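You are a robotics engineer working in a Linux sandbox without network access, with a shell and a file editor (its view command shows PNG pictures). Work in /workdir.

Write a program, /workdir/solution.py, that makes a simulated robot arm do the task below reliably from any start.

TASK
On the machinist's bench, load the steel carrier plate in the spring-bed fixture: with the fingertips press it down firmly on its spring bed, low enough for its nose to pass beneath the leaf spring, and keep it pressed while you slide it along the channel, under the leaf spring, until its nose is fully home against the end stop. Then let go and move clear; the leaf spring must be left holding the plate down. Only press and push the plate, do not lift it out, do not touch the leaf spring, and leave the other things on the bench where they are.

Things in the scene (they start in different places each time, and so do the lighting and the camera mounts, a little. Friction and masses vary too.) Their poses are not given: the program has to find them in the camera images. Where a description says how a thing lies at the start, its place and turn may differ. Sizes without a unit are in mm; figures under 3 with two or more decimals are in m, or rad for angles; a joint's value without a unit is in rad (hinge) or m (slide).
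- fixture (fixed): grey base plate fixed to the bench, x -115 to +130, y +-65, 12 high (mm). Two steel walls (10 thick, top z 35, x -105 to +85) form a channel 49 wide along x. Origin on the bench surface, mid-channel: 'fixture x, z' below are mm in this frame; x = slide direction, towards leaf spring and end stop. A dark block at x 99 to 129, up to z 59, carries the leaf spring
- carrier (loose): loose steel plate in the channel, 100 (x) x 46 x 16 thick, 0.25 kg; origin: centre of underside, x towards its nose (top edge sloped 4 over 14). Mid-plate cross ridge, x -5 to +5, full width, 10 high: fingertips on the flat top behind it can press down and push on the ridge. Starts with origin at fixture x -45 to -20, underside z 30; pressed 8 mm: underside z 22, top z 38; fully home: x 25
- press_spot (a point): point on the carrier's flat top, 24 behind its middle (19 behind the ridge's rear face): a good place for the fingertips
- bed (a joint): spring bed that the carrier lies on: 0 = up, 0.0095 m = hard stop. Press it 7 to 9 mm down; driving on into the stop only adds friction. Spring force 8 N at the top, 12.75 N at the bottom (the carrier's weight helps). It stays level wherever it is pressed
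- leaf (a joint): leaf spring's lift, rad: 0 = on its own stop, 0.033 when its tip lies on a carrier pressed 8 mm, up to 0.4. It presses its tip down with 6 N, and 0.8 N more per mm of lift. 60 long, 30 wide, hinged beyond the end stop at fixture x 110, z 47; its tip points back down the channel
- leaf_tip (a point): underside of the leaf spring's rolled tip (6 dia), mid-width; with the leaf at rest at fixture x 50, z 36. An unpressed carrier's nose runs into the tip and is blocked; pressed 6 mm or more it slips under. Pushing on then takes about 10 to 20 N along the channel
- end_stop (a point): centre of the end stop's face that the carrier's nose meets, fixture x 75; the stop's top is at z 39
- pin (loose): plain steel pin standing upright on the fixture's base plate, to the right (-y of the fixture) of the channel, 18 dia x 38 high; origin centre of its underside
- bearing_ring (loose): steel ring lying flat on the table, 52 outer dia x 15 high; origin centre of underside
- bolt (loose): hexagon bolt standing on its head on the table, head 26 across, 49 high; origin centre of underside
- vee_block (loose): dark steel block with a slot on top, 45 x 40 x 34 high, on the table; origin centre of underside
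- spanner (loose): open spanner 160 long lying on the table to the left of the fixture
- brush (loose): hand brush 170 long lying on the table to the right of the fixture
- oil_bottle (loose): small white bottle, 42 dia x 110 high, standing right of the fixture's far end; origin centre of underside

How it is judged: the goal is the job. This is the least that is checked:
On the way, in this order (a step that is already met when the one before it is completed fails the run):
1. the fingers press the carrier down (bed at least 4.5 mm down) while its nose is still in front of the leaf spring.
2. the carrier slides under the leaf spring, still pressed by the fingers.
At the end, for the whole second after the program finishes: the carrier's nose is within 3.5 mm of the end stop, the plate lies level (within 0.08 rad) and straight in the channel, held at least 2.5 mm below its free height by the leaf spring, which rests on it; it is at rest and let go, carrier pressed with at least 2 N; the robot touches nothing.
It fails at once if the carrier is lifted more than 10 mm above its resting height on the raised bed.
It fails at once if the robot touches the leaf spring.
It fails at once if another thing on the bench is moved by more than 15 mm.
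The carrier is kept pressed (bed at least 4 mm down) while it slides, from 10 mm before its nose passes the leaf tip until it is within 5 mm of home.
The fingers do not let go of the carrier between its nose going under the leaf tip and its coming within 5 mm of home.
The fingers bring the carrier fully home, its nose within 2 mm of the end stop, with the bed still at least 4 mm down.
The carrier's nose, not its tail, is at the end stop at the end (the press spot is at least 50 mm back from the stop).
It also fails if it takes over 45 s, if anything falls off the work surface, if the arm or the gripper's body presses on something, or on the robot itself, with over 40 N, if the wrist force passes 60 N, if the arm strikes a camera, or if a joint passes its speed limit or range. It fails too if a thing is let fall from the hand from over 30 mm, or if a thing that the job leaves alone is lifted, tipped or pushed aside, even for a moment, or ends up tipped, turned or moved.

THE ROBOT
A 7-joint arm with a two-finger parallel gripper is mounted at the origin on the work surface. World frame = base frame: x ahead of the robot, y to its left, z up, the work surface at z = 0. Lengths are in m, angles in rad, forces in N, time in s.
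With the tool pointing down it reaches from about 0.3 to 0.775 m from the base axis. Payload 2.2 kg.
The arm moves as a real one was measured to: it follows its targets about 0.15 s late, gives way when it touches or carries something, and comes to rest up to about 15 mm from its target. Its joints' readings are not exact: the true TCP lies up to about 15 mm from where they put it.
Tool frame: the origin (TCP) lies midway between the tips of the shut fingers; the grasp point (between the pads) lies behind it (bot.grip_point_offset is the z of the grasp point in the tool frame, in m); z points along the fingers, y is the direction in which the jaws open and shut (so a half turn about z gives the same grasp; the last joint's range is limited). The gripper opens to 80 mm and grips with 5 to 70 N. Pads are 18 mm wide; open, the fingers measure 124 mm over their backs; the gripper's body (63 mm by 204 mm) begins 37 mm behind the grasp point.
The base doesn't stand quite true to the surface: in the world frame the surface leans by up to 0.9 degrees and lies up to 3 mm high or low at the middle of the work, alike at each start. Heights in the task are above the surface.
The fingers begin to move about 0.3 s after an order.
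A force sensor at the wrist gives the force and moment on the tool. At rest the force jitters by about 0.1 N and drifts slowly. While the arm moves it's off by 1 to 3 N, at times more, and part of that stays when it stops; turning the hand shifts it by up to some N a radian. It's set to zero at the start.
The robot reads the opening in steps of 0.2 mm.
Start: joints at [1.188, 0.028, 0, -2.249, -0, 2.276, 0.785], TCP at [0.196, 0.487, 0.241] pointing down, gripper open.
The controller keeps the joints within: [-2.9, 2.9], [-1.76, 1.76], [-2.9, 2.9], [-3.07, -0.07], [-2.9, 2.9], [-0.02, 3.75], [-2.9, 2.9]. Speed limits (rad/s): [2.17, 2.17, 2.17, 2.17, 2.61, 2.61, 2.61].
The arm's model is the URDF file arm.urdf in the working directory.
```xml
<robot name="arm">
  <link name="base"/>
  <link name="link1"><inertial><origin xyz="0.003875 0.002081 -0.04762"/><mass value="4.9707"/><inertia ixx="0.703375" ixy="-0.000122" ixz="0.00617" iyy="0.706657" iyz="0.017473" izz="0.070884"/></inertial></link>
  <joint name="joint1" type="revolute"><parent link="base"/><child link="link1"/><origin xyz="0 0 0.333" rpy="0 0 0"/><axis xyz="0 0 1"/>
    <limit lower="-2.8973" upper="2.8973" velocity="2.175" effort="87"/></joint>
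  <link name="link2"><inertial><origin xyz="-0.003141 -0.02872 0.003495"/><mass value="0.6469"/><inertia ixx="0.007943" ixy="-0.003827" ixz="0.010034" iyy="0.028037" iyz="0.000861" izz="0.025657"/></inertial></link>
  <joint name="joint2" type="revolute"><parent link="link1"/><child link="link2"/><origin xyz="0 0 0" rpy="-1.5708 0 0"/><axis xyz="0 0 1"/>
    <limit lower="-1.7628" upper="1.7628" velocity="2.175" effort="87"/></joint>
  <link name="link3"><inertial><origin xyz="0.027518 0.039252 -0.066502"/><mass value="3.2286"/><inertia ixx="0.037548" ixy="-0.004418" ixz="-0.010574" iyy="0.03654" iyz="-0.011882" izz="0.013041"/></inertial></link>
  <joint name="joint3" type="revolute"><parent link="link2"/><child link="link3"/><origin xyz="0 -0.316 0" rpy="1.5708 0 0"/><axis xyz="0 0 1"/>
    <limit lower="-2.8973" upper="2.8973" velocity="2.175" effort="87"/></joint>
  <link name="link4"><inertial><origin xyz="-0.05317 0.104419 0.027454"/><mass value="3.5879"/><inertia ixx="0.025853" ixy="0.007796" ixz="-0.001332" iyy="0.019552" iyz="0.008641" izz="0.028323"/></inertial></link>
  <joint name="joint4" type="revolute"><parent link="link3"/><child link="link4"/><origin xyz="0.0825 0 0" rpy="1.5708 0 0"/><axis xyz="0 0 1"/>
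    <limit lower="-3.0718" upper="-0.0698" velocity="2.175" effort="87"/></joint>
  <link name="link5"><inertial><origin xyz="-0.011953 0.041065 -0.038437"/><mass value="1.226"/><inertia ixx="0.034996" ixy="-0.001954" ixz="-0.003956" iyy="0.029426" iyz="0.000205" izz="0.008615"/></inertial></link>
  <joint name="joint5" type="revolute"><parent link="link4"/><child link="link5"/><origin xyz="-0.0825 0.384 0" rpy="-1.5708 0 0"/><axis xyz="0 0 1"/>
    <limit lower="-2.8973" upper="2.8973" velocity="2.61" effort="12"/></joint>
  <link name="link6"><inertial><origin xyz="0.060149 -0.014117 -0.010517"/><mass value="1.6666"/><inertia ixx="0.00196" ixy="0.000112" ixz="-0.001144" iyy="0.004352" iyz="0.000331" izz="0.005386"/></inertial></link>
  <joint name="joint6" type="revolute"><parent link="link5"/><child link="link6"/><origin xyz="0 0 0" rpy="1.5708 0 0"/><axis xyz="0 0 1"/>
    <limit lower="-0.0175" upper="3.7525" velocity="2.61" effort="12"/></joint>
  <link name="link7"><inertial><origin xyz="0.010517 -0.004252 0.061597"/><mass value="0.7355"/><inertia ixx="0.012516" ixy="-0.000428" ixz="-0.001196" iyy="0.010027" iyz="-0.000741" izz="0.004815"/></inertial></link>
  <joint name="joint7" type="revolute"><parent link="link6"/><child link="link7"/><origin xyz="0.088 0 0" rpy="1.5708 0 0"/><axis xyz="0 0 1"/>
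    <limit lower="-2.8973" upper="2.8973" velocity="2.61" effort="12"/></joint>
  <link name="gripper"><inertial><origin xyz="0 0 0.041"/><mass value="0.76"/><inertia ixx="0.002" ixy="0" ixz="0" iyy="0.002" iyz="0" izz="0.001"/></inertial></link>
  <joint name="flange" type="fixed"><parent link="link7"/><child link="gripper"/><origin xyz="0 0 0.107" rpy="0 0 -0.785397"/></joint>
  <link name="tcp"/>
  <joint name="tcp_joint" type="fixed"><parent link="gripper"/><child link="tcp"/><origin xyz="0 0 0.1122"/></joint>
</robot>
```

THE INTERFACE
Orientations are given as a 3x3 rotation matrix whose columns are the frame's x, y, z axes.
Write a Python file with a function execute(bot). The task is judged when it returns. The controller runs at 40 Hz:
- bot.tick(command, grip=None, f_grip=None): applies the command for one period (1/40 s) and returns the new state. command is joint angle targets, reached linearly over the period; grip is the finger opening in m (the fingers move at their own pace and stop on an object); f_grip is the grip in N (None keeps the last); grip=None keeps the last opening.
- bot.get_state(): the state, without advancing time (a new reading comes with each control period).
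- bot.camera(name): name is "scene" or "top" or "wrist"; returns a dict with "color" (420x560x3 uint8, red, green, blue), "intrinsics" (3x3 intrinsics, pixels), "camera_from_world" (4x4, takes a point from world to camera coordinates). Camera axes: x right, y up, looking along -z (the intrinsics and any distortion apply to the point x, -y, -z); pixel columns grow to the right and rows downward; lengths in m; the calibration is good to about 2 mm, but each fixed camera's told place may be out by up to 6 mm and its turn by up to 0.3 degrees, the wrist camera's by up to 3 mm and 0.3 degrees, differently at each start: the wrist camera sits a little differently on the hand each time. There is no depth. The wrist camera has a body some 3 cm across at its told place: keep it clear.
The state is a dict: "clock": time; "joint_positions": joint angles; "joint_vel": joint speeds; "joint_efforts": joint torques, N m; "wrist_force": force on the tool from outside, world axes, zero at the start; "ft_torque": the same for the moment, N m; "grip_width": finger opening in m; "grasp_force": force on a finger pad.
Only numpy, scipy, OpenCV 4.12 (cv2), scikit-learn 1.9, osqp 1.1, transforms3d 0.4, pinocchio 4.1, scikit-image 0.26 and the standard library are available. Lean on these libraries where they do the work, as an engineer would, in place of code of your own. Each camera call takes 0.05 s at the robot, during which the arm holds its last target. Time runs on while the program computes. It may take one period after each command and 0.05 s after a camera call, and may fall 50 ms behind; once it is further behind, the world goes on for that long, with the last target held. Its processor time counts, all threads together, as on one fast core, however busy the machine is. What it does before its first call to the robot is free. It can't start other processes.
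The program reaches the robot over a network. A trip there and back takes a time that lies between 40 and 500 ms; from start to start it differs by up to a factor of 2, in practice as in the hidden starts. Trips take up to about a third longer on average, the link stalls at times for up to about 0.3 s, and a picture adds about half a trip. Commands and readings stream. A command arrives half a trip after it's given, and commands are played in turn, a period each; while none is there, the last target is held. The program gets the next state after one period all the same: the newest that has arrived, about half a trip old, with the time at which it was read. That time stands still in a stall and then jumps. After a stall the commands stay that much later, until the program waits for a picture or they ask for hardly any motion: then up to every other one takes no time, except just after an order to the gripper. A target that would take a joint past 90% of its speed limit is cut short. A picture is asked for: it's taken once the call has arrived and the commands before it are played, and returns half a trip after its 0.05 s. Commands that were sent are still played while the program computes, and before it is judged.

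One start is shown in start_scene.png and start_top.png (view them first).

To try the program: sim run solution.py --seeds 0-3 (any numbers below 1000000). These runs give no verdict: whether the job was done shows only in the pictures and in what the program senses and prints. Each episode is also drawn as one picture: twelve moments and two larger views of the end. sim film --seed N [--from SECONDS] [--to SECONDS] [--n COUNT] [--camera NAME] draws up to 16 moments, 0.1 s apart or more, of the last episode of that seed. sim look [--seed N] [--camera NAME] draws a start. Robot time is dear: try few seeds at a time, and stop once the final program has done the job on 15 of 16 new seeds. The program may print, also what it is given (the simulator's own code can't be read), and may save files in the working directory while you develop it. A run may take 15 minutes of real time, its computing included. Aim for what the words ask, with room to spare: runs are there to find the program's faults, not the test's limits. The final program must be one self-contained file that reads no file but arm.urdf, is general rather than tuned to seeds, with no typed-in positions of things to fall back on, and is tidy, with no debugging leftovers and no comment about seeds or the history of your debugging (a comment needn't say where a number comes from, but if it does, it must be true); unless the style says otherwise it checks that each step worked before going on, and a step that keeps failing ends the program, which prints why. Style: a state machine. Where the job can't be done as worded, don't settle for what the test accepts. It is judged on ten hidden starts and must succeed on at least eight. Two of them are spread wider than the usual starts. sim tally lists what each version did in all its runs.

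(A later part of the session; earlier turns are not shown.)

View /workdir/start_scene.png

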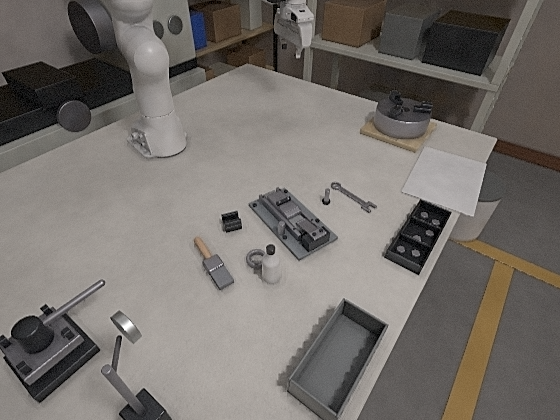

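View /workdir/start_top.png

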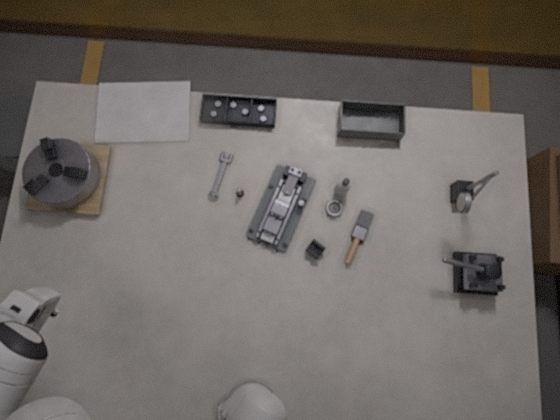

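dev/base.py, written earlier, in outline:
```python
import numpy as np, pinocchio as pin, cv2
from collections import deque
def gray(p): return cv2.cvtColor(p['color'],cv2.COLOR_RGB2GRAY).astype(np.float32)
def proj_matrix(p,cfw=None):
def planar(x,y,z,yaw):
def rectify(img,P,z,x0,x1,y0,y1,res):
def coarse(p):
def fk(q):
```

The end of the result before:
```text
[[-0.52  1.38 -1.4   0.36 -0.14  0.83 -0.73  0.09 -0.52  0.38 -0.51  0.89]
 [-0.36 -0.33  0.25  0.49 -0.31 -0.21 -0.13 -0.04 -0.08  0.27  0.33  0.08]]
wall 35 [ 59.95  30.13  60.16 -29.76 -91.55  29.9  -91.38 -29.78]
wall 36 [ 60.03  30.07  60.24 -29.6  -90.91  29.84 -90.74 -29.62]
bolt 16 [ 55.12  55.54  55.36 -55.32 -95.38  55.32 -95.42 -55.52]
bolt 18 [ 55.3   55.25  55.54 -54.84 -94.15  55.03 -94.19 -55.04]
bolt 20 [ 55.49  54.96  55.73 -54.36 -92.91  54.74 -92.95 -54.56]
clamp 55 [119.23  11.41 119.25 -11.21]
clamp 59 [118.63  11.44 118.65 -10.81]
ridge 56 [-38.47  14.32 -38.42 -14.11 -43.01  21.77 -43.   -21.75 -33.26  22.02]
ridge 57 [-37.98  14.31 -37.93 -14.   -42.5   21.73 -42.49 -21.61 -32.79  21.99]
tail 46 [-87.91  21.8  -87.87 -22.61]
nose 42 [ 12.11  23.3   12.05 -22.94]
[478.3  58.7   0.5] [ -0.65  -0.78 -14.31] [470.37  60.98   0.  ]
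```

```bash
cd /workdir; cat > dev/fric.py <<'E'
from base import *
import pickle,glob
import matplotlib
E
cat > dev/fric.py <<'E'
from base import *
import pickle,glob
from scipy.signal import savgol_filter
np.set_printoptions(precision=2,suppress=True,linewidth=200)
Kq=np.array([40,30,50,25,35,25,10.]);Dq=np.array([4,6,5,5,3,2,1.])
for f in ['data/probe.pkl']+sorted(glob.glob('data/c_*')):
    L=pickle.load(open(f,'rb'))['log']; q=np.array([s['joint_positions'] for c,s in L]); v=np.array([s['joint_vel'] for c,s in L]); tau=np.array([s['joint_efforts'] for c,s in L]); C=np.array([c for c,s in L]); t=np.array([s['clock'] for c,s in L])
    a=savgol_filter(v,7,2,deriv=1,delta=DT,axis=0)
    r=np.array([tau[i]-pin.rnea(m,d,q[i],v[i],a[i]) for i in range(len(L))])
    print(f,'gaps',np.unique(np.diff(t).round(3)))
    print(' pos',np.array([np.median(r[(v[:,j]>.01)&(v[:,j]<.15),j]) if (v[:,j]>.01).any() else np.nan for j in range(7)]),' neg',np.array([np.median(r[(v[:,j]<-.01)&(v[:,j]>-.15),j]) if (v[:,j]<-.01).any() else np.nan for j in range(7)]))
    out=[]
    for lag in np.arange(3,8,.5):
        E=[]
        for i in range(10,len(L)):
            J=pin.computeFrameJacobian(m,d,q[i],m.getFrameId('gripper'),pin.LOCAL_WORLD_ALIGNED)
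            c=(C[i-int(np.floor(lag))]+C[i-int(np.ceil(lag))])/2
            E.append(tau[i]-pin.computeGeneralizedGravity(m,d,q[i])-(np.diag(Kq)+J.T@np.diag([750]*3+[15]*3)@J)@(c-q[i])+(np.diag(Dq)+J.T@np.diag([37]*3+[2]*3)@J)@v[i])
        out.append((np.std(E,0).mean(),lag,np.mean(E,0),np.std(E,0)))
    print(' ',min(out,key=lambda x:x[0]))
E
python dev/fric.py; for s in $(seq 1 24); do sim look --seed $s --camera wrist; done | tail -1; python -c "
import cv2,numpy as np
ims=[cv2.imread(f'pics/look_{i}.png')[290:420,100:560] for i in range(33,57)]
cv2.imwrite('m.png',np.vstack([np.hstack(ims[i:i+4]) for i in range(0,24,4)]))"
```

View /workdir/m.png

```text
data/probe.pkl gaps [0.03 0.37]
 pos [  nan -0.48  1.08  1.33   nan  0.75   nan]  neg [-0.5  -2.55 -0.03 -0.12   nan   nan -0.59]
  (np.float64(0.1061202533625906), np.float64(4.5), array([ 0.45, -0.02,  0.31, -0.23, -0.03, -0.08, -0.11]), array([0.33, 0.15, 0.11, 0.09, 0.01, 0.02, 0.02]))
data/c_0.pkl gaps [0.03 0.14]
 pos [ 1.21 -0.52  1.15  1.44   nan  0.83  0.49]  neg [-0.49 -2.51 -0.08 -0.13   nan   nan   nan]
  (np.float64(0.12404689336411535), np.float64(4.5), array([ 0.54, -0.02,  0.38, -0.22, -0.02, -0.07, -0.11]), array([0.41, 0.15, 0.15, 0.08, 0.02, 0.03, 0.03]))
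data/c_1.pkl gaps [0.03 0.16]
 pos [  nan -0.52  1.05  1.71   nan  0.77  0.49]  neg [-0.59 -3.09 -0.1  -0.22   nan   nan -0.58]
  (np.float64(0.135090792609479), np.float64(5.5), array([ 0.19,  0.12,  0.11, -0.26, -0.02, -0.07, -0.09]), array([0.28, 0.11, 0.37, 0.14, 0.01, 0.02, 0.02]))
data/c_2.pkl gaps [0.03 0.14]
 pos [ 1.16 -0.52  1.1   1.4    nan  0.81  0.49]  neg [-0.54 -2.79  0.01 -0.11   nan   nan   nan]
  (np.float64(0.11787184371659033), np.float64(4.5), array([ 0.49,  0.02,  0.35, -0.21, -0.02, -0.07, -0.1 ]), array([0.38, 0.15, 0.13, 0.08, 0.02, 0.03, 0.03]))
data/c_3.pkl gaps [0.   0.01 0.03 0.14 0.27 0.28]
 pos [ 1.17 -0.59  1.12  1.8    nan  0.86  0.49]  neg [-0.55 -3.17 -0.13 -0.17   nan   nan   nan]
  (np.float64(0.3106953059441072), np.float64(4.5), array([ 0.74,  0.01,  0.52, -0.25, -0.03, -0.09, -0.15]), array([0.86, 0.16, 0.68, 0.22, 0.04, 0.11, 0.11]))
picture: /workdir/pics/look_56.png
```

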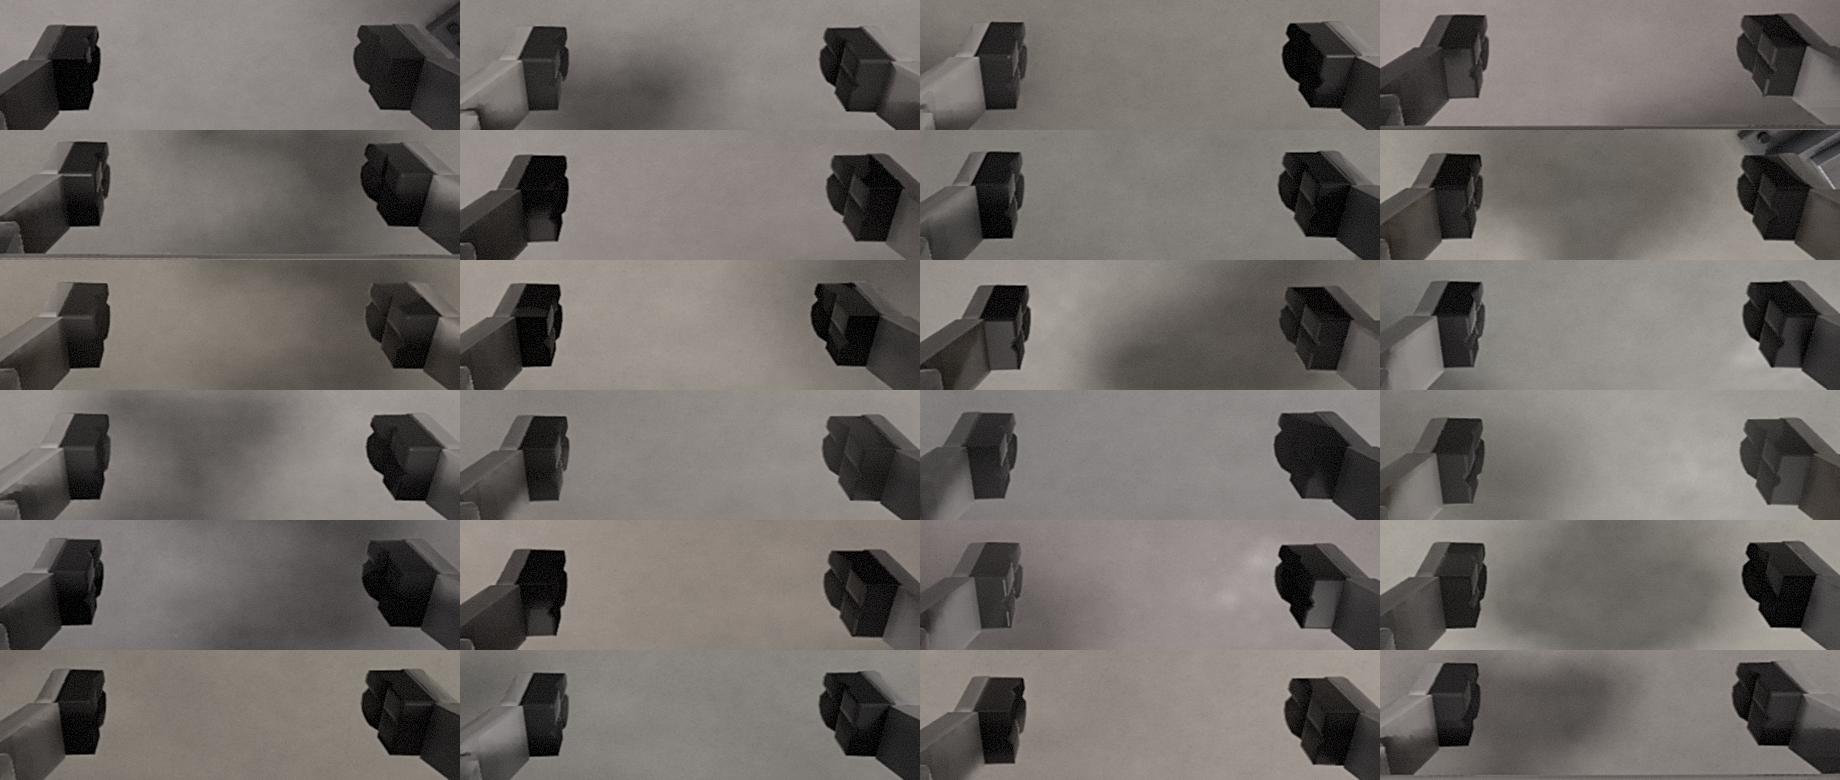

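```bash
cd /workdir; cat > dev/vis.py <<'E'
from collections import deque, namedtuple
from enum import Enum, auto

import cv2
import numpy as np
import pinocchio as pin
from scipy.ndimage import map_coordinates
from scipy.optimize import least_squares, minimize

MM = 1e-3

# ---------------------------------------------------------------- the parts
PLATE_X = (-115 * MM, 130 * MM)     # base plate, in the fixture frame
PLATE_HALF_WIDTH = 65 * MM
PLATE_TOP = 12 * MM
CARRIER_TOP = 46 * MM               # flat top of the carrier with the bed up
CARRIER_HOME = 25 * MM
RIDGE_HALF_LENGTH = 5 * MM
RIDGE_HEIGHT = 10 * MM
PAD_HALF_WIDTH = 9 * MM
PAD_HEIGHT = 18 * MM
PAD_THICKNESS = 9.3 * MM

# Round screw heads, measured in wrist pictures. Shade: -1 darker than the
# surroundings, +1 brighter. Spread: how exactly one can be located, in pixels.
Screw = namedtuple("Screw", "centre radius shade spread")


def screw_pair(x, y, z, radius, shade, spread):
    return [Screw(np.array([x, side * y, z]) * MM, radius * MM, shade, spread) for side in (1, -1)]


FIXTURE_SCREWS = (screw_pair(60, 30, 35.5, 3.4, -1, 0.3) + screw_pair(-91, 30, 35.5, 3.4, -1, 0.3)
                  + screw_pair(55, 55, 17, 5.5, -1, 0.8) + screw_pair(-95, 55, 17, 5.5, -1, 0.8)
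                  + screw_pair(119, 11, 59, 5.0, -1, 0.6))
RIDGE_SCREWS = screw_pair(0, 14, 10.5, 3.4, +1, 0.3)    # from the middle of the carrier's flat top


class StepFailed(Exception):
    """A step did not achieve what it should; the message says why."""


# ----------------------------------------------------------------- geometry
def placement(x=0.0, y=0.0, z=0.0, yaw=0.0):
    return pin.SE3(pin.rpy.rpyToMatrix(0.0, 0.0, yaw), np.array([x, y, z])).homogeneous


def nudged(pose, change):
    """The pose shifted by change[:3] and turned by change[3:6], along its own axes."""
    return pose @ pin.SE3(pin.exp3(change[3:6]), change[:3]).homogeneous


def transform(pose, points):
    return points @ pose[:3, :3].T + pose[:3, 3]


# --------------------------------------------------------------- perception
class View:
    """A picture as log brightness, with its projection from the world frame."""

    def __init__(self, picture):
        grey = cv2.cvtColor(picture["color"], cv2.COLOR_RGB2GRAY).astype(np.float32)
        self.image = np.log(grey + 10.0)
        self.matrix = picture["intrinsics"] @ np.diag([1.0, -1.0, -1.0]) @ picture["camera_from_world"][:3]

    def project(self, pose, points):
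        """Pixels of points given in the frame `pose`."""
        rays = transform(self.matrix @ pose, points)
        return rays[..., :2] / rays[..., 2:]

    def brightness(self, pixels):
        return map_coordinates(self.image, [pixels[..., 1], pixels[..., 0]], order=1, mode="nearest")

    def rectify(self, pose, centre, reach, cell):
        """The horizontal plane through `centre` in the frame `pose`, `reach` cells each way.

        Columns run along x and rows along y.
        """
        x, y, z = centre
        to_plane = np.array([[cell, 0, x - reach[0] * cell], [0, cell, y - reach[1] * cell], [0, 0, z], [0, 0, 1]])
        return cv2.warpPerspective(self.image, self.matrix @ pose @ to_plane, (2 * reach[0] + 1, 2 * reach[1] + 1),
                                   flags=cv2.INTER_LINEAR | cv2.WARP_INVERSE_MAP, borderMode=cv2.BORDER_REPLICATE)


def screw_likeness(view, pose, screw, centre, reach, cell):
    """Map around `centre` of how well the edges form the screw's rim: 1 is a perfect rim."""
    radius = screw.radius / cell
    margin = int(radius + 0.8 * MM / cell) + 3
    patch = view.rectify(pose, centre, (reach[0] + margin, reach[1] + margin), cell)
    patch = cv2.GaussianBlur(patch, (0, 0), max(0.4 * MM / cell, 0.6))
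    slope = np.dstack(np.gradient(patch, cell / MM)[::-1])
    slope /= np.hypot(np.linalg.norm(slope, axis=2, keepdims=True), 0.06)
    offsets = np.dstack(np.meshgrid(*[np.arange(-margin, margin + 1.0)] * 2))
    distance = np.linalg.norm(offsets, axis=2, keepdims=True)
    rim = np.exp(-0.5 * ((distance - radius) / max(0.35 * MM / cell, 0.6)) ** 2)
    template = -screw.shade * rim / rim.sum() * offsets / np.maximum(distance, 1.0)
    return cv2.matchTemplate(slope.astype(np.float32), template.astype(np.float32), cv2.TM_CCORR)


def find_screw(view, pose, screw, centre, window):
    """Pixel of the screw within `window` of `centre`, or None if it isn't clearly there."""
    cell = 0.25 * MM
    reach = round(window / cell)
    likeness = screw_likeness(view, pose, screw, centre, (reach, reach), cell)
    row, col = np.unravel_index(likeness.argmax(), likeness.shape)
    if likeness[row, col] < 0.5 or min(row, col) == 0 or max(row, col) == 2 * reach:
        return None
    peak = [index - reach + 0.5 * (a - c) / (a - 2 * b + c)
            for index, (a, b, c) in ((col, likeness[row, col - 1:col + 2]), (row, likeness[row - 1:row + 2, col]))]
    return view.project(pose, centre + cell * np.array([*peak, 0.0]))


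def find_base_plate(view):
    """Rough fixture pose from above: the plate-sized dark rectangle within the arm's reach."""
    cell, reach, middle = 4 * MM, 140, np.array([0.5, 0.0, 0.0])
    half_length, half_width = round((PLATE_X[1] - PLATE_X[0]) / 2 / cell), round(PLATE_HALF_WIDTH / cell)
    steps = cell * np.arange(-reach, reach + 1)
    grid = np.dstack([*np.meshgrid(steps, steps), np.zeros((steps.size, steps.size))])
    inside = np.abs(grid).max(axis=2) < cell * (reach - half_length - 3)
    best_score, best_pose = -np.inf, None
    for yaw in np.radians(np.arange(-90, 90, 2)):
        frame = placement(*middle, yaw)
        image = view.rectify(frame, (0, 0, PLATE_TOP), (reach, reach), cell)
        along, across = cv2.blur(image, (2 * half_length - 5, 5)), cv2.blur(image, (3, 2 * half_width - 1))
        contrast = np.array([np.roll(band, side * (half + gap), axis) - np.roll(band, side * (half - gap), axis)
                             for band, axis, half, gap in ((along, 0, half_width, 3), (across, 1, half_length, 2))
                             for side in (1, -1)])
        world = transform(frame, grid)
        radius = np.hypot(world[..., 0], world[..., 1])
        allowed = inside & (radius > 0.3) & (radius < 0.775) & (world[..., 0] > 0.2)
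        score = np.where(allowed, contrast.min(axis=0) + contrast.mean(axis=0), -np.inf)
        cell_index = np.unravel_index(score.argmax(), score.shape)
        if score[cell_index] > best_score:
            best_score = score[cell_index]
            best_pose = placement(*world[cell_index], yaw) @ placement(x=-np.mean(PLATE_X))
    if best_score < 0.25:
        raise StepFailed("the top camera shows no base plate within reach")
    return best_pose


def match_screw_pattern(view, rough):
    """Search shift, height and turn around a rough fixture pose for its pattern of screws."""
    reach, shift = 60, 32
    maps = [cv2.dilate(screw_likeness(view, rough, screw, screw.centre, (reach, reach), MM).clip(0) ** 2,
                       np.ones((3, 3))) for screw in FIXTURE_SCREWS]
    centres = np.array([screw.centre for screw in FIXTURE_SCREWS])
    projection = view.matrix @ rough
    eye = -np.linalg.solve(projection[:, :3], projection[:, 3])
    best_score, best_pose = -np.inf, None
    for height in np.arange(-21, 22, 3) * MM:
        for yaw in np.radians(np.arange(-8, 8.1, 0.8)):
            rays = transform(placement(z=height, yaw=yaw), centres) - eye
            scale = (centres[:, 2:] - eye[2]) / rays[:, 2:]
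            corners = np.rint((eye + scale * rays - centres)[:, :2] / MM).astype(int) + reach - shift
            corners = corners.clip(0, 2 * (reach - shift))
            score = sum(m[row:row + 2 * shift + 1, col:col + 2 * shift + 1] for m, (col, row) in zip(maps, corners))
            row, col = np.unravel_index(score.argmax(), score.shape)
            if score[row, col] > best_score:
                x, y = np.array([col - shift, row - shift]) * MM / scale.mean()
                best_score, best_pose = score[row, col], rough @ placement(x, y, height, yaw)
    return best_pose


def fit_fixture(view, guess, turn_spread, needed):
    """Fixture pose from at least `needed` of its screws, sought close to the guess."""
    pose = guess
    spread = np.array([10 * MM] * 3 + [turn_spread] * 3)
    for window in (5 * MM, 2 * MM):
        sought = [(screw, find_screw(view, pose, screw, screw.centre, window)) for screw in FIXTURE_SCREWS]
        found = [(screw, pixel) for screw, pixel in sought if pixel is not None]
        if len(found) < needed:
            raise StepFailed(f"only {len(found)} of the fixture's screws are visible")
        centres = np.array([screw.centre for screw, _ in found])
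        pixels = np.array([pixel for _, pixel in found])
        spreads = np.array([[screw.spread] for screw, _ in found])

        def misfit(change):
            errors = (view.project(nudged(guess, change * spread), centres) - pixels) / spreads
            return np.concatenate([errors.ravel(), change])

        pose = nudged(guess, least_squares(misfit, np.zeros(6), loss="soft_l1").x * spread)
    if np.sum(np.linalg.norm(view.project(pose, centres) - pixels, axis=1) < 2.0) < needed:
        raise StepFailed("the screws seen don't match the fixture")
    return pose


def find_carrier(view, fixture, guess, travel):
    """Middle of the carrier's flat top in the fixture frame, sought up to `travel` along x from the guess."""
    cell = 0.5 * MM
    reach = np.rint(np.array([travel, 8 * MM]) / cell).astype(int)
    maps = [cv2.dilate(screw_likeness(view, fixture, screw, guess + screw.centre, reach, cell), np.ones((3, 5)))
            for screw in RIDGE_SCREWS]
    row, col = np.unravel_index(np.minimum(*maps).argmax(), maps[0].shape)
    rough = guess + cell * np.array([col - reach[0], row - reach[1], 0])
    pixels = [find_screw(view, fixture, screw, rough + screw.centre, 3 * MM) for screw in RIDGE_SCREWS]
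    if any(pixel is None for pixel in pixels):
        raise StepFailed("the screws on the carrier's ridge are not visible")
    centres = np.array([screw.centre for screw in RIDGE_SCREWS])
    fit = least_squares(lambda p: (view.project(fixture, centres + p * MM) - pixels).ravel(), rough / MM)
    return fit.x * MM


def pad_outline(opening):
    """Pairs of tool-frame points just inside and just outside the pads, as the wrist camera sees them."""
    front, top, step = PAD_HALF_WIDTH, -PAD_HEIGHT, 0.4 * MM
    inner, outer = opening / 2, opening / 2 + PAD_THICKNESS
    edges = [((front, inner + 2 * MM, 0), (front, outer - 2 * MM, 0), (step, 0, step)),
             ((-front, inner + 2 * MM, top), (-front, outer - 2 * MM, top), (-step, 0, -step)),
             ((front, outer, -2 * MM), (front, outer, top + 2 * MM), (0, step, 0))]
    if opening > 0.05:
        edges.append(((-front, inner, top + MM), (-front, inner, top + 6 * MM), (0, -step, 0)))
    points = np.concatenate([np.linspace(start, end, 8) for start, end, _ in edges])
    outward = np.repeat([direction for _, _, direction in edges], 8, axis=0)
    pairs = np.array([points - outward, points + outward])
    return np.concatenate([pairs, pairs * [1, -1, 1]], axis=1)


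def find_fingertips(sightings):
    """Where the wrist camera shows the fingertips in the tool frame; not at zero, as its mount is inexact.

    Each sighting is a wrist view with the tool pose and finger opening at that time.
    """
    outlines = [(view, tool, pad_outline(opening)) for view, tool, opening in sightings]

    def contrast(shifts):
        steps = []
        for view, tool, outline in outlines:
            inside, outside = view.brightness(view.project(tool, outline[:, None] + MM * shifts[:, None]))
            steps.append(np.tanh((outside - inside) / 0.4))
        return np.concatenate(steps, axis=1).mean(axis=1)

    grid = np.mgrid[-8:8.1:0.8, -8:8.1:0.8, -8:8.1:1.6].reshape(3, -1).T
    start = grid[contrast(grid).argmax()]
    fit = minimize(lambda shift: -contrast(shift[None])[0], start, method="Nelder-Mead",
                   options={"initial_simplex": start + 0.6 * np.eye(4, 3), "xatol": 0.03, "fatol": 1e-3})
    if -fit.fun < 0.25:
        raise StepFailed("the wrist camera doesn't show the finger pads clearly")
    print('pads',-fit.fun)
    return fit.x * MM
E
cat > dev/tv.py <<'E'
from vis import *
from base import fk
import pickle,glob,time
np.set_printoptions(precision=2,suppress=True,linewidth=200)
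obs=[];ims=[]
for f in sorted(glob.glob('data/c_*')):
    o=pickle.load(open(f,'rb')); P=o['pics']; t=time.process_time()
    T=find_base_plate(View(P[0][1])); t1=time.process_time()
    S=[(View(c),fk(s['joint_positions']),s['grip_width']) for n,c,s in P[1:3]]
    tip=find_fingertips(S); t2=time.process_time(); print(f,'tip',tip/MM,find_fingertips(S[:1])/MM,find_fingertips(S[1:])/MM)
    row=[]
    for (v,tool,w),(n,c,s) in zip(S,P[1:3]):
        im=cv2.resize(c['color'][290:420,130:550,::-1],None,fx=2.3,fy=2.3)
        for p in v.project(tool,pad_outline(w).mean(0)+tip): cv2.circle(im,tuple(np.rint((p-[130,290]+.5)*2.3-.5).astype(int)),1,(0,0,255),-1)
        row.append(im)
    ims.append(np.hstack(row))
    t3=time.process_time();v=View(P[2][1]); T1=match_screw_pattern(v,T); T2=fit_fixture(v,T1,.03,5); C=find_carrier(v,T2,np.array([-.03,0,.046]),.035); print('time',t1-t,t2-t1,time.process_time()-t3)
    for X in (T,T1,T2): print(X[:3,3]/MM,np.degrees(pin.rpy.matrixToRpy(X[:3,:3])))
    print('carrier',C/MM)
    for k in (2,3,4):
        v=View(P[k][1]); T3=fit_fixture(v,T2,.01,2); print(k,T3[:3,3]/MM,np.degrees(pin.rpy.matrixToRpy(T3[:3,:3])))
        print('   ',np.array([screw_likeness(v,T3,s,s.centre,(6,6),.25*MM).max() for s in FIXTURE_SCREWS]+[screw_likeness(v,T3,s,C+s.centre,(12,12),.25*MM).max() for s in RIDGE_SCREWS]))
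        if k==4: print('carrier',find_carrier(v,T3,C,.008)/MM)
        if k!=4:print('    bestr',np.array([max((screw_likeness(v,T3,s._replace(radius=r*MM),s.centre+(C if s.shade>0 else 0),(6,6),.25*MM).max(),r) for r in np.arange(2.5,7,.1))[1] for s in FIXTURE_SCREWS+RIDGE_SCREWS]))
cv2.imwrite('m.png',np.vstack(ims))
E
OMP_NUM_THREADS=1 python dev/tv.py
```

View /workdir/m.png

```text
pads 0.575485110282898
pads 0.6345762610435486
pads 0.6582797169685364
data/c_0.pkl tip [-3.11  1.02 -3.76] [-2.84  0.9   0.01] [-6.03  1.79 -0.64]
time 0.31089147799999994 0.09700613700000005 0.08404186199999986
[515.1   32.68   0.  ] [  0.   0. -24.]
[510.83  28.02   0.  ] [  0.    0.  -22.4]
[510.3   27.44  -0.62] [ -0.99  -0.2  -22.27]
carrier [-29.38   0.48  49.04]
2 [510.3   27.42  -0.6 ] [ -1.03  -0.22 -22.27]
    [0.94 0.95 0.96 0.98 0.61 0.32 0.57 0.69 0.94 0.94 0.97 0.97]
    bestr [3.1 3.2 3.2 3.  6.9 6.9 6.6 6.6 5.  4.9 3.5 3.4]
3 [510.77  30.19   0.36] [ -0.65  -0.8  -22.45]
    [0.95 0.9  0.03 0.85 0.49 0.44 0.71 0.19 0.62 0.59 0.23 0.47]
    bestr [3.4 3.6 5.9 2.7 6.6 6.8 6.9 2.5 6.6 6.  6.9 3.4]
4 [506.64  29.25  -2.19] [ -0.99  -0.21 -24.64]
    [ 0.55  0.03  0.87  0.04  0.23  0.24  0.47  0.35  0.06 -0.18  0.94  0.95]
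carrier [-26.54   3.4   51.29]
pads 0.5270091891288757
pads 0.5873456001281738
pads 0.6050074696540833
data/c_1.pkl tip [-1.33 -1.33 -1.19] [-1.34 -1.23 -1.08] [-4.02 -0.8  -2.63]
time 0.2805855890000002 0.09883632799999997 0.08646012200000008
[487.31 226.41   0.  ] [ 0. -0. 24.]
[495.24 213.52   0.  ] [ 0.  -0.  27.2]
[493.88 213.52  -0.93] [-0.85  0.31 26.96]
carrier [-36.28   0.72  49.94]
2 [493.88 213.5   -0.96] [-0.89  0.33 26.96]
    [0.92 0.93 0.92 0.95 0.19 0.19 0.21 0.44 0.83 0.85 0.97 0.96]
    bestr [3.2 3.3 3.2 3.1 6.9 6.9 6.9 6.9 5.3 5.3 3.4 3.3]
3 [493.07 214.1   -3.16] [-1.89  0.34 27.38]
    [ 0.89  0.9   0.26  0.21  0.31  0.41  0.38 -0.04  0.59  0.6   0.19  0.37]
    bestr [3.5 3.6 2.6 2.5 6.9 6.9 5.8 6.7 5.2 3.7 2.5 2.5]
4 [492.15 217.04  -2.37] [-1.24  1.24 27.2 ]
    [-0.05 -0.03  0.86  0.84  0.37  0.59  0.2   0.57 -0.26  0.2   0.94  0.93]
carrier [-37.58   0.59  49.37]
pads 0.5450217127799988
pads 0.662977933883667
pads 0.8242716789245605
data/c_2.pkl tip [-8.23  0.46  6.58] [-0.18  0.01 -1.31] [-8.34  2.46  7.18]
time 0.30601230999999984 0.08465900100000034 0.08678003699999959
[470.37  60.98   0.  ] [  0.   0. -14.]
[478.13  59.04   0.  ] [  0.   0. -14.]
[477.37  58.7   -0.89] [ -1.1    0.16 -14.39]
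carrier [-37.6    0.09  47.98]
2 [477.35  58.67  -0.93] [ -1.14   0.18 -14.39]
    [0.96 0.96 0.96 0.93 0.37 0.69 0.43 0.59 0.87 0.89 0.97 0.96]
    bestr [3.2 3.2 3.2 3.1 6.6 6.5 6.9 6.6 5.4 5.3 3.5 3.6]
3 [476.91  58.65   0.05] [ -1.61  -0.52 -12.45]
    [ 0.94  0.95  0.02  0.63  0.5   0.43  0.43  0.13 -0.08 -0.07  0.35  0.38]
    bestr [3.4 3.5 4.6 2.5 6.9 6.6 2.5 5.3 6.6 6.5 4.2 2.5]
4 [475.87  63.07  -3.44] [ -1.43   0.25 -14.37]
    [-0.07 -0.01  0.92  0.92  0.72  0.73  0.46  0.68  0.18  0.15  0.96  0.95]
carrier [-35.42   0.38  51.2 ]
pads 0.5695286393165588
pads 0.6686960458755493
pads 0.6419799327850342
data/c_3.pkl tip [-2.28  1.31 -1.61] [-2.39  1.2  -2.11] [-5.13  2.56 -3.65]
time 0.2875968200000001 0.08430554399999934 0.09101727500000045
[511.5 113.1   0. ] [  0.   0. -24.]
[515.25 109.24   0.  ] [  0.    0.  -22.4]
[514.26 108.98   0.97] [ -0.44  -0.34 -22.78]
carrier [-20.45   0.1   49.59]
2 [514.27 108.96   1.03] [ -0.47  -0.36 -22.78]
    [0.92 0.96 0.94 0.8  0.65 0.54 0.28 0.3  0.94 0.93 0.92 0.95]
    bestr [3.1 3.3 3.2 2.8 6.2 6.5 6.8 6.9 5.2 5.2 3.3 3.1]
3 [513.78 110.78   2.88] [ -0.41  -0.35 -22.6 ]
    [0.95 0.9  0.12 0.32 0.46 0.42 0.46 0.26 0.33 0.09 0.42 0.25]
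    bestr [3.4 3.5 6.  4.1 6.4 6.8 4.7 6.6 2.8 6.8 2.5 5.3]
4 [514.07 113.33   1.01] [ -0.31  -0.57 -22.73]
    [-0.07 -0.01  0.84  0.91  0.4   0.57  0.51  0.29  0.16  0.24  0.9   0.9 ]
carrier [-20.3    0.11  48.89]
```

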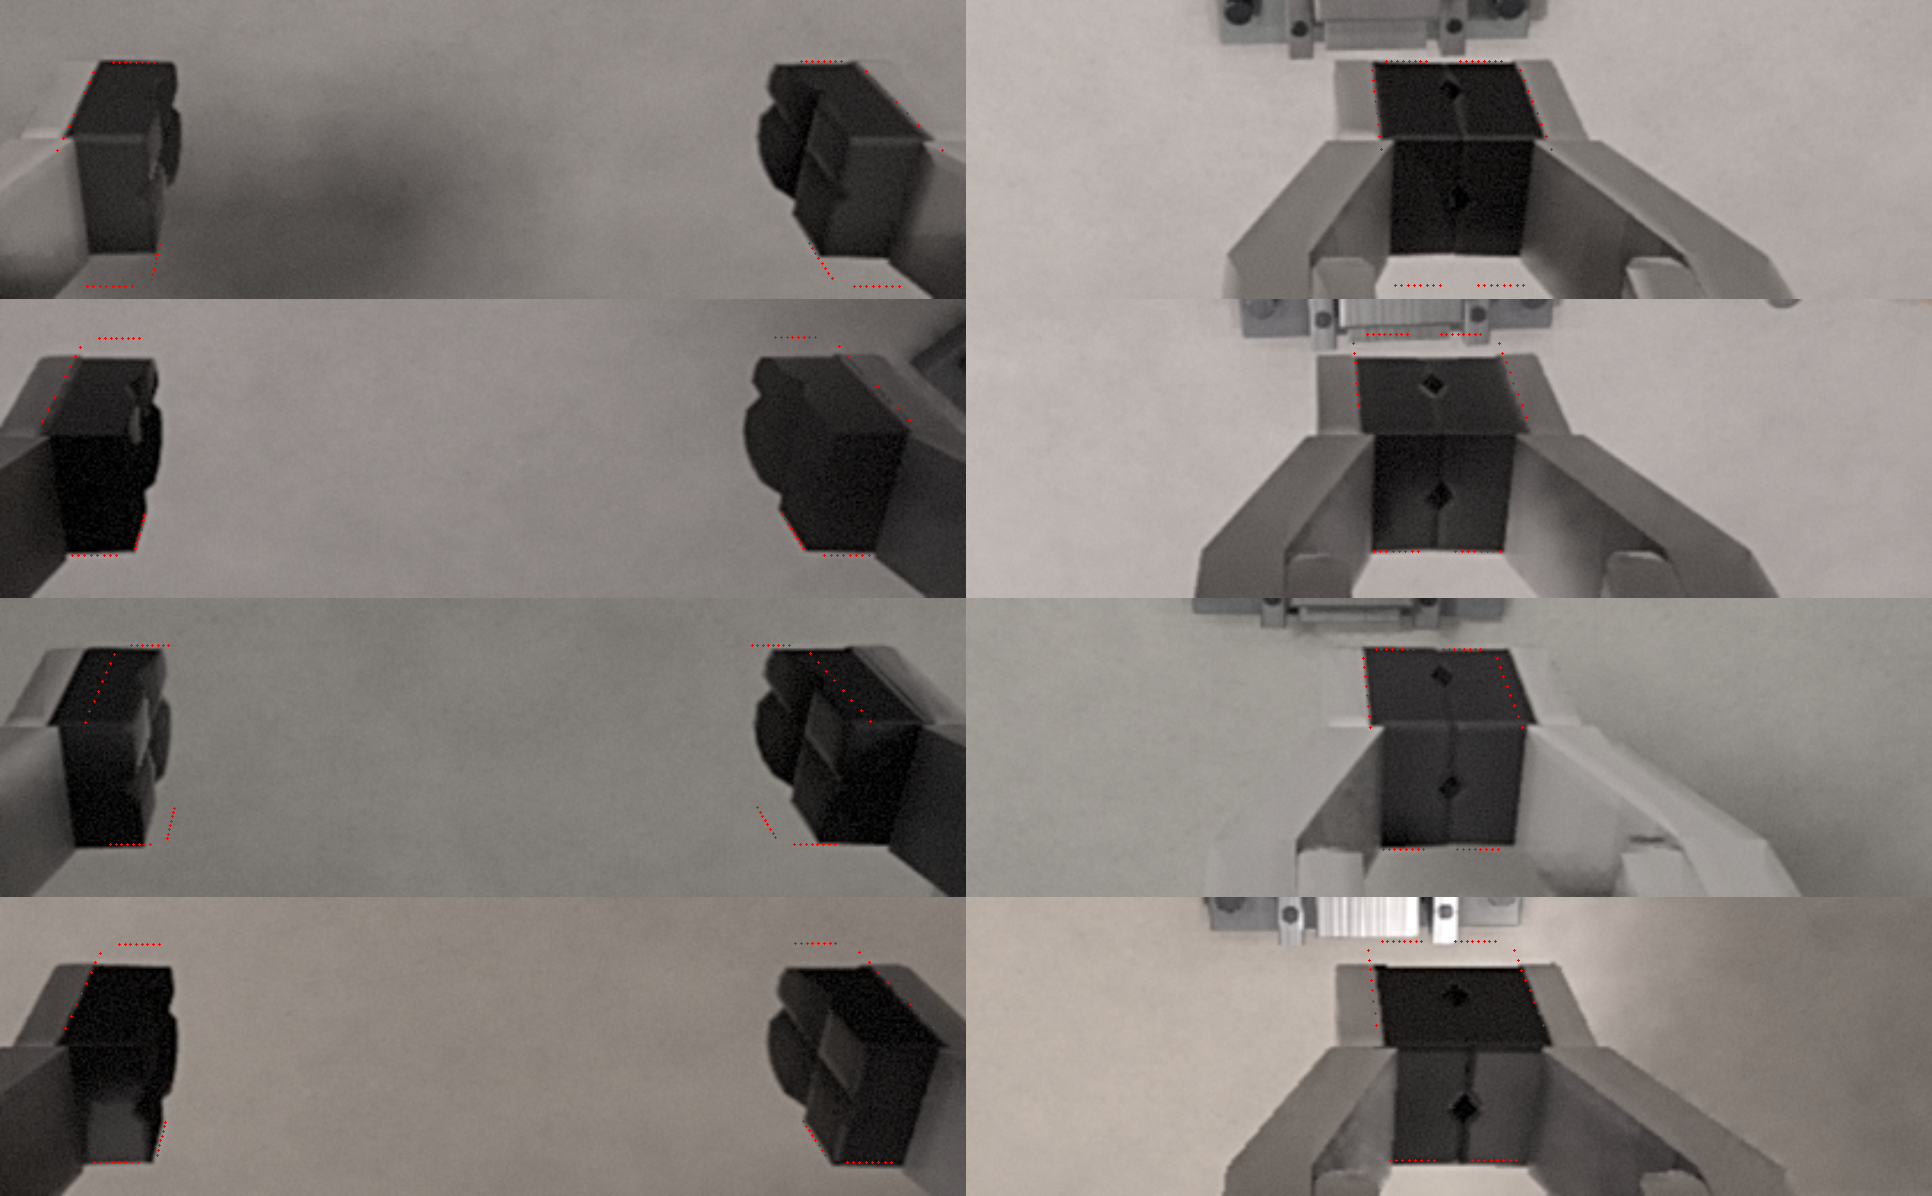

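```bash
cd /workdir; cat > dev/ba.py <<'E'
import vis
from vis import *
from base import fk
import pickle,glob
np.set_printoptions(precision=2,suppress=True,linewidth=200)
FS=(screw_pair(60, 30, 35.5, 3.2, -1, 0.3) + screw_pair(-91, 30, 35.5, 3.2, -1, 0.3)+ screw_pair(55, 55, 18, 6.4, -1, 0.8) + screw_pair(-95, 55, 17, 6.4, -1, 0.8)+ screw_pair(119, 11, 59, 5.2, -1, 0.6))
vis.FIXTURE_SCREWS=FS
views=[]
EDG=[((130,40,12),(130,62,12),(1,0,0)),((-100,65,12),(125,65,12),(0,1,0)),((-115,40,12),(-115,62,12),(-1,0,0)),((85,27,35),(85,32,35),(-1,0,0)),((-85,34.5,35),(80,34.5,35),(0,-1,0))]
for r,f in enumerate(sorted(glob.glob('data/c_*'))):
    o=pickle.load(open(f,'rb')); P=o['pics']; v=View(P[2][1])
    T2=fit_fixture(v,match_screw_pattern(v,o['T']),.03,5); C=find_carrier(v,T2,np.array([-.03,0,.046]),.035)
    for k in (2,3,4):
        v=View(P[k][1]); T3=fit_fixture(v,T2,.01,2); ob=[]
        for i,s in enumerate(FS+RIDGE_SCREWS):
            c=s.centre+(C if i>=10 else 0)
            if screw_likeness(v,T3,s,c,(16,16),.25*MM).max()>(.8 if i not in(4,5,6,7) else .6):
                p=find_screw(v,T3,s,c,4*MM)
                if p is not None: ob.append((i,p))
        ed=[]
        if k==2:
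          for e,(a,b,n) in enumerate(EDG):
            for sd in (1,-1):
              M=np.array([1,sd,1])*MM
              for p in np.linspace(a,b,5):
                t=np.arange(-2.5,2.51,.1); px=v.project(T3,(p+t[:,None]*n)*M); tang=np.array(b)-a; tang=tang/np.linalg.norm(tang)
                I=np.mean([np.exp(v.brightness(v.project(T3,(p+t[:,None]*n+w*tang)*M))) for w in(-1.5,-.5,.5,1.5)],0); g=np.convolve(np.gradient(I),np.ones(7),'same'); j=g.argmax()
                if 3<j<47 and px[j,1]>2: ed.append((e,p*M,np.array(n)*M/MM,px[j]))
        views.append((r,v,T3,ob,ed,C)); print(r,k,[i for i,_ in ob])
L0=np.array([s.centre/MM for s in FS[::2]]+[[0,14,10.5]])
def res(x,show=False):
    L=x[:18].reshape(6,3)+L0; Cs=x[18:26].reshape(4,2); out=[[ (L[0,2]-35.3)*30,(L[1,2]-35.3)*30,(L[0,1]-L[1,1])*30,L[5,0]*30]]; E={}
    for n,(r,v,T,ob,ed,C) in enumerate(views):
        T=nudged(T,x[26+6*n:32+6*n]*[MM,MM,MM,.01,.01,.01]); out.append(x[29+6*n:32+6*n]*.5); rr=[]
        for i,p in ob:
            X=L[i//2]*[1,1-2*(i%2),1]*MM+(np.r_[C[:2]+Cs[r]*MM,.046] if i>=10 else 0)
            e=v.project(T,X)-p; rr.append(np.linalg.norm(e)); out.append(e/(.8 if i//2 in(2,3) else .3))
        for e,p,nn,px in ed:
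            a=v.project(T,p); dn=v.project(T,p+nn*MM)-a; tg=v.project(T,p+np.cross(nn,[0,0,MM]))-a; nr=np.array([tg[1],-tg[0]]); nr/=np.linalg.norm(nr)*np.sign(nr@dn)
            out.append([(px-a)@nr/1.]); E.setdefault(e,[]).append((px-a)@nr)
        if show: print(r,np.array(rr),T[:3,3]/MM,np.degrees(pin.rpy.matrixToRpy(T[:3,:3])))
    if show: print(L,{e:(np.median(v).round(2),np.std(v).round(2)) for e,v in E.items()})
    return np.concatenate(out)
x=least_squares(res,np.zeros(26+6*len(views)),loss='soft_l1',max_nfev=40).x; res(x,True)
E
cat > dev/pad.py <<'E'
from vis import *
from base import fk
import pickle,glob
np.set_printoptions(precision=2,suppress=True,linewidth=200)
S=[[(View(c),fk(s['joint_positions']),s['grip_width']) for n,c,s in pickle.load(open(f,'rb'))['pics'][1:3]] for f in sorted(glob.glob('data/c_*'))]
def outline(w,z0,z1,t,i0):
    f=9.;st=.4;inn=w/MM/2;out=inn+t
    E=[((f,inn+2,z0),(f,inn+6,z0),(st,0,st)),((-f,inn+2,z1),(-f,inn+6,z1),(-st,0,-st)),((f,out,z0-2),(f,out,z1+2),(0,st,0))]
    if w>.05:E.append(((-f,inn+i0,z1+1),(-f,inn+i0,z1+5),(0,-st,0)))
    p=np.concatenate([np.linspace(a,b,8) for a,b,_ in E]);o=np.repeat([d for _,_,d in E],8,0);q=np.array([p-o,p+o]);return np.concatenate([q,q*[1,-1,1]],1)*MM
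def sc(s,m,sh):
    r=[]
    for v,T,w in s:
        a,b=v.brightness(v.project(T,outline(w,*m)[:,None]+sh[:,None]*MM)); r.append(np.tanh((np.exp(b)-np.exp(a))/60))
    return np.concatenate(r,1).mean(1)
grid=np.mgrid[-6:6.1:.6,-5:5.1:.6,-6:6.1:1.2].reshape(3,-1).T
m=np.array([-1.5,-16,9,0.])
sh=[grid[sc(s,m,grid).argmax()] for s in S]
def f(x): return -sum(sc(s,[-8.8+x[0]/2,-8.8-x[0]/2,x[1],x[2]],x[3+3*i:6+3*i][None])[0] for i,s in enumerate(S))
x=np.r_[14.5,9,0,np.ravel(sh)]
for _ in range(3): x=minimize(f,x,method='Nelder-Mead',options=dict(initial_simplex=x+.3*np.eye(16,15),maxfev=2500,adaptive=True)).x;print(f(x),x)
E
export OMP_NUM_THREADS=1; python dev/ba.py & python dev/pad.py > pad.txt; wait; cat pad.txt
```

```text
0 2 [0, 1, 2, 3, 4, 6, 7, 8, 9, 10, 11]
0 3 [0, 1, 3, 4, 5, 6]
0 4 [2, 4, 6, 10, 11]
1 2 [0, 1, 2, 3, 7, 8, 9, 10, 11]
1 3 [0, 1, 5]
-3.405921 [13.9   9.14  0.46 -3.02  0.99 -1.94 -2.57 -1.17 -1.96 -0.96 -0.27 -2.06 -2.41  1.42 -4.31]
-3.405922 [13.9   9.14  0.47 -3.02  0.99 -1.94 -2.57 -1.17 -1.96 -0.96 -0.27 -2.06 -2.41  1.42 -4.31]
-3.4059227 [13.9   9.15  0.47 -3.02  0.99 -1.94 -2.57 -1.17 -1.96 -0.96 -0.27 -2.06 -2.41  1.42 -4.31]
Traceback (most recent call last):
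  File "/workdir/dev/ba.py", line 14, in <module>
    v=View(P[k][1]); T3=fit_fixture(v,T2,.01,2); ob=[]
                        ~~~~~~~~~~~^^^^^^^^^^^^
  File "/workdir/dev/vis.py", line 172, in fit_fixture
    raise StepFailed(f"only {len(found)} of the fixture's screws are visible")
vis.StepFailed: only 1 of the fixture's screws are visible
```

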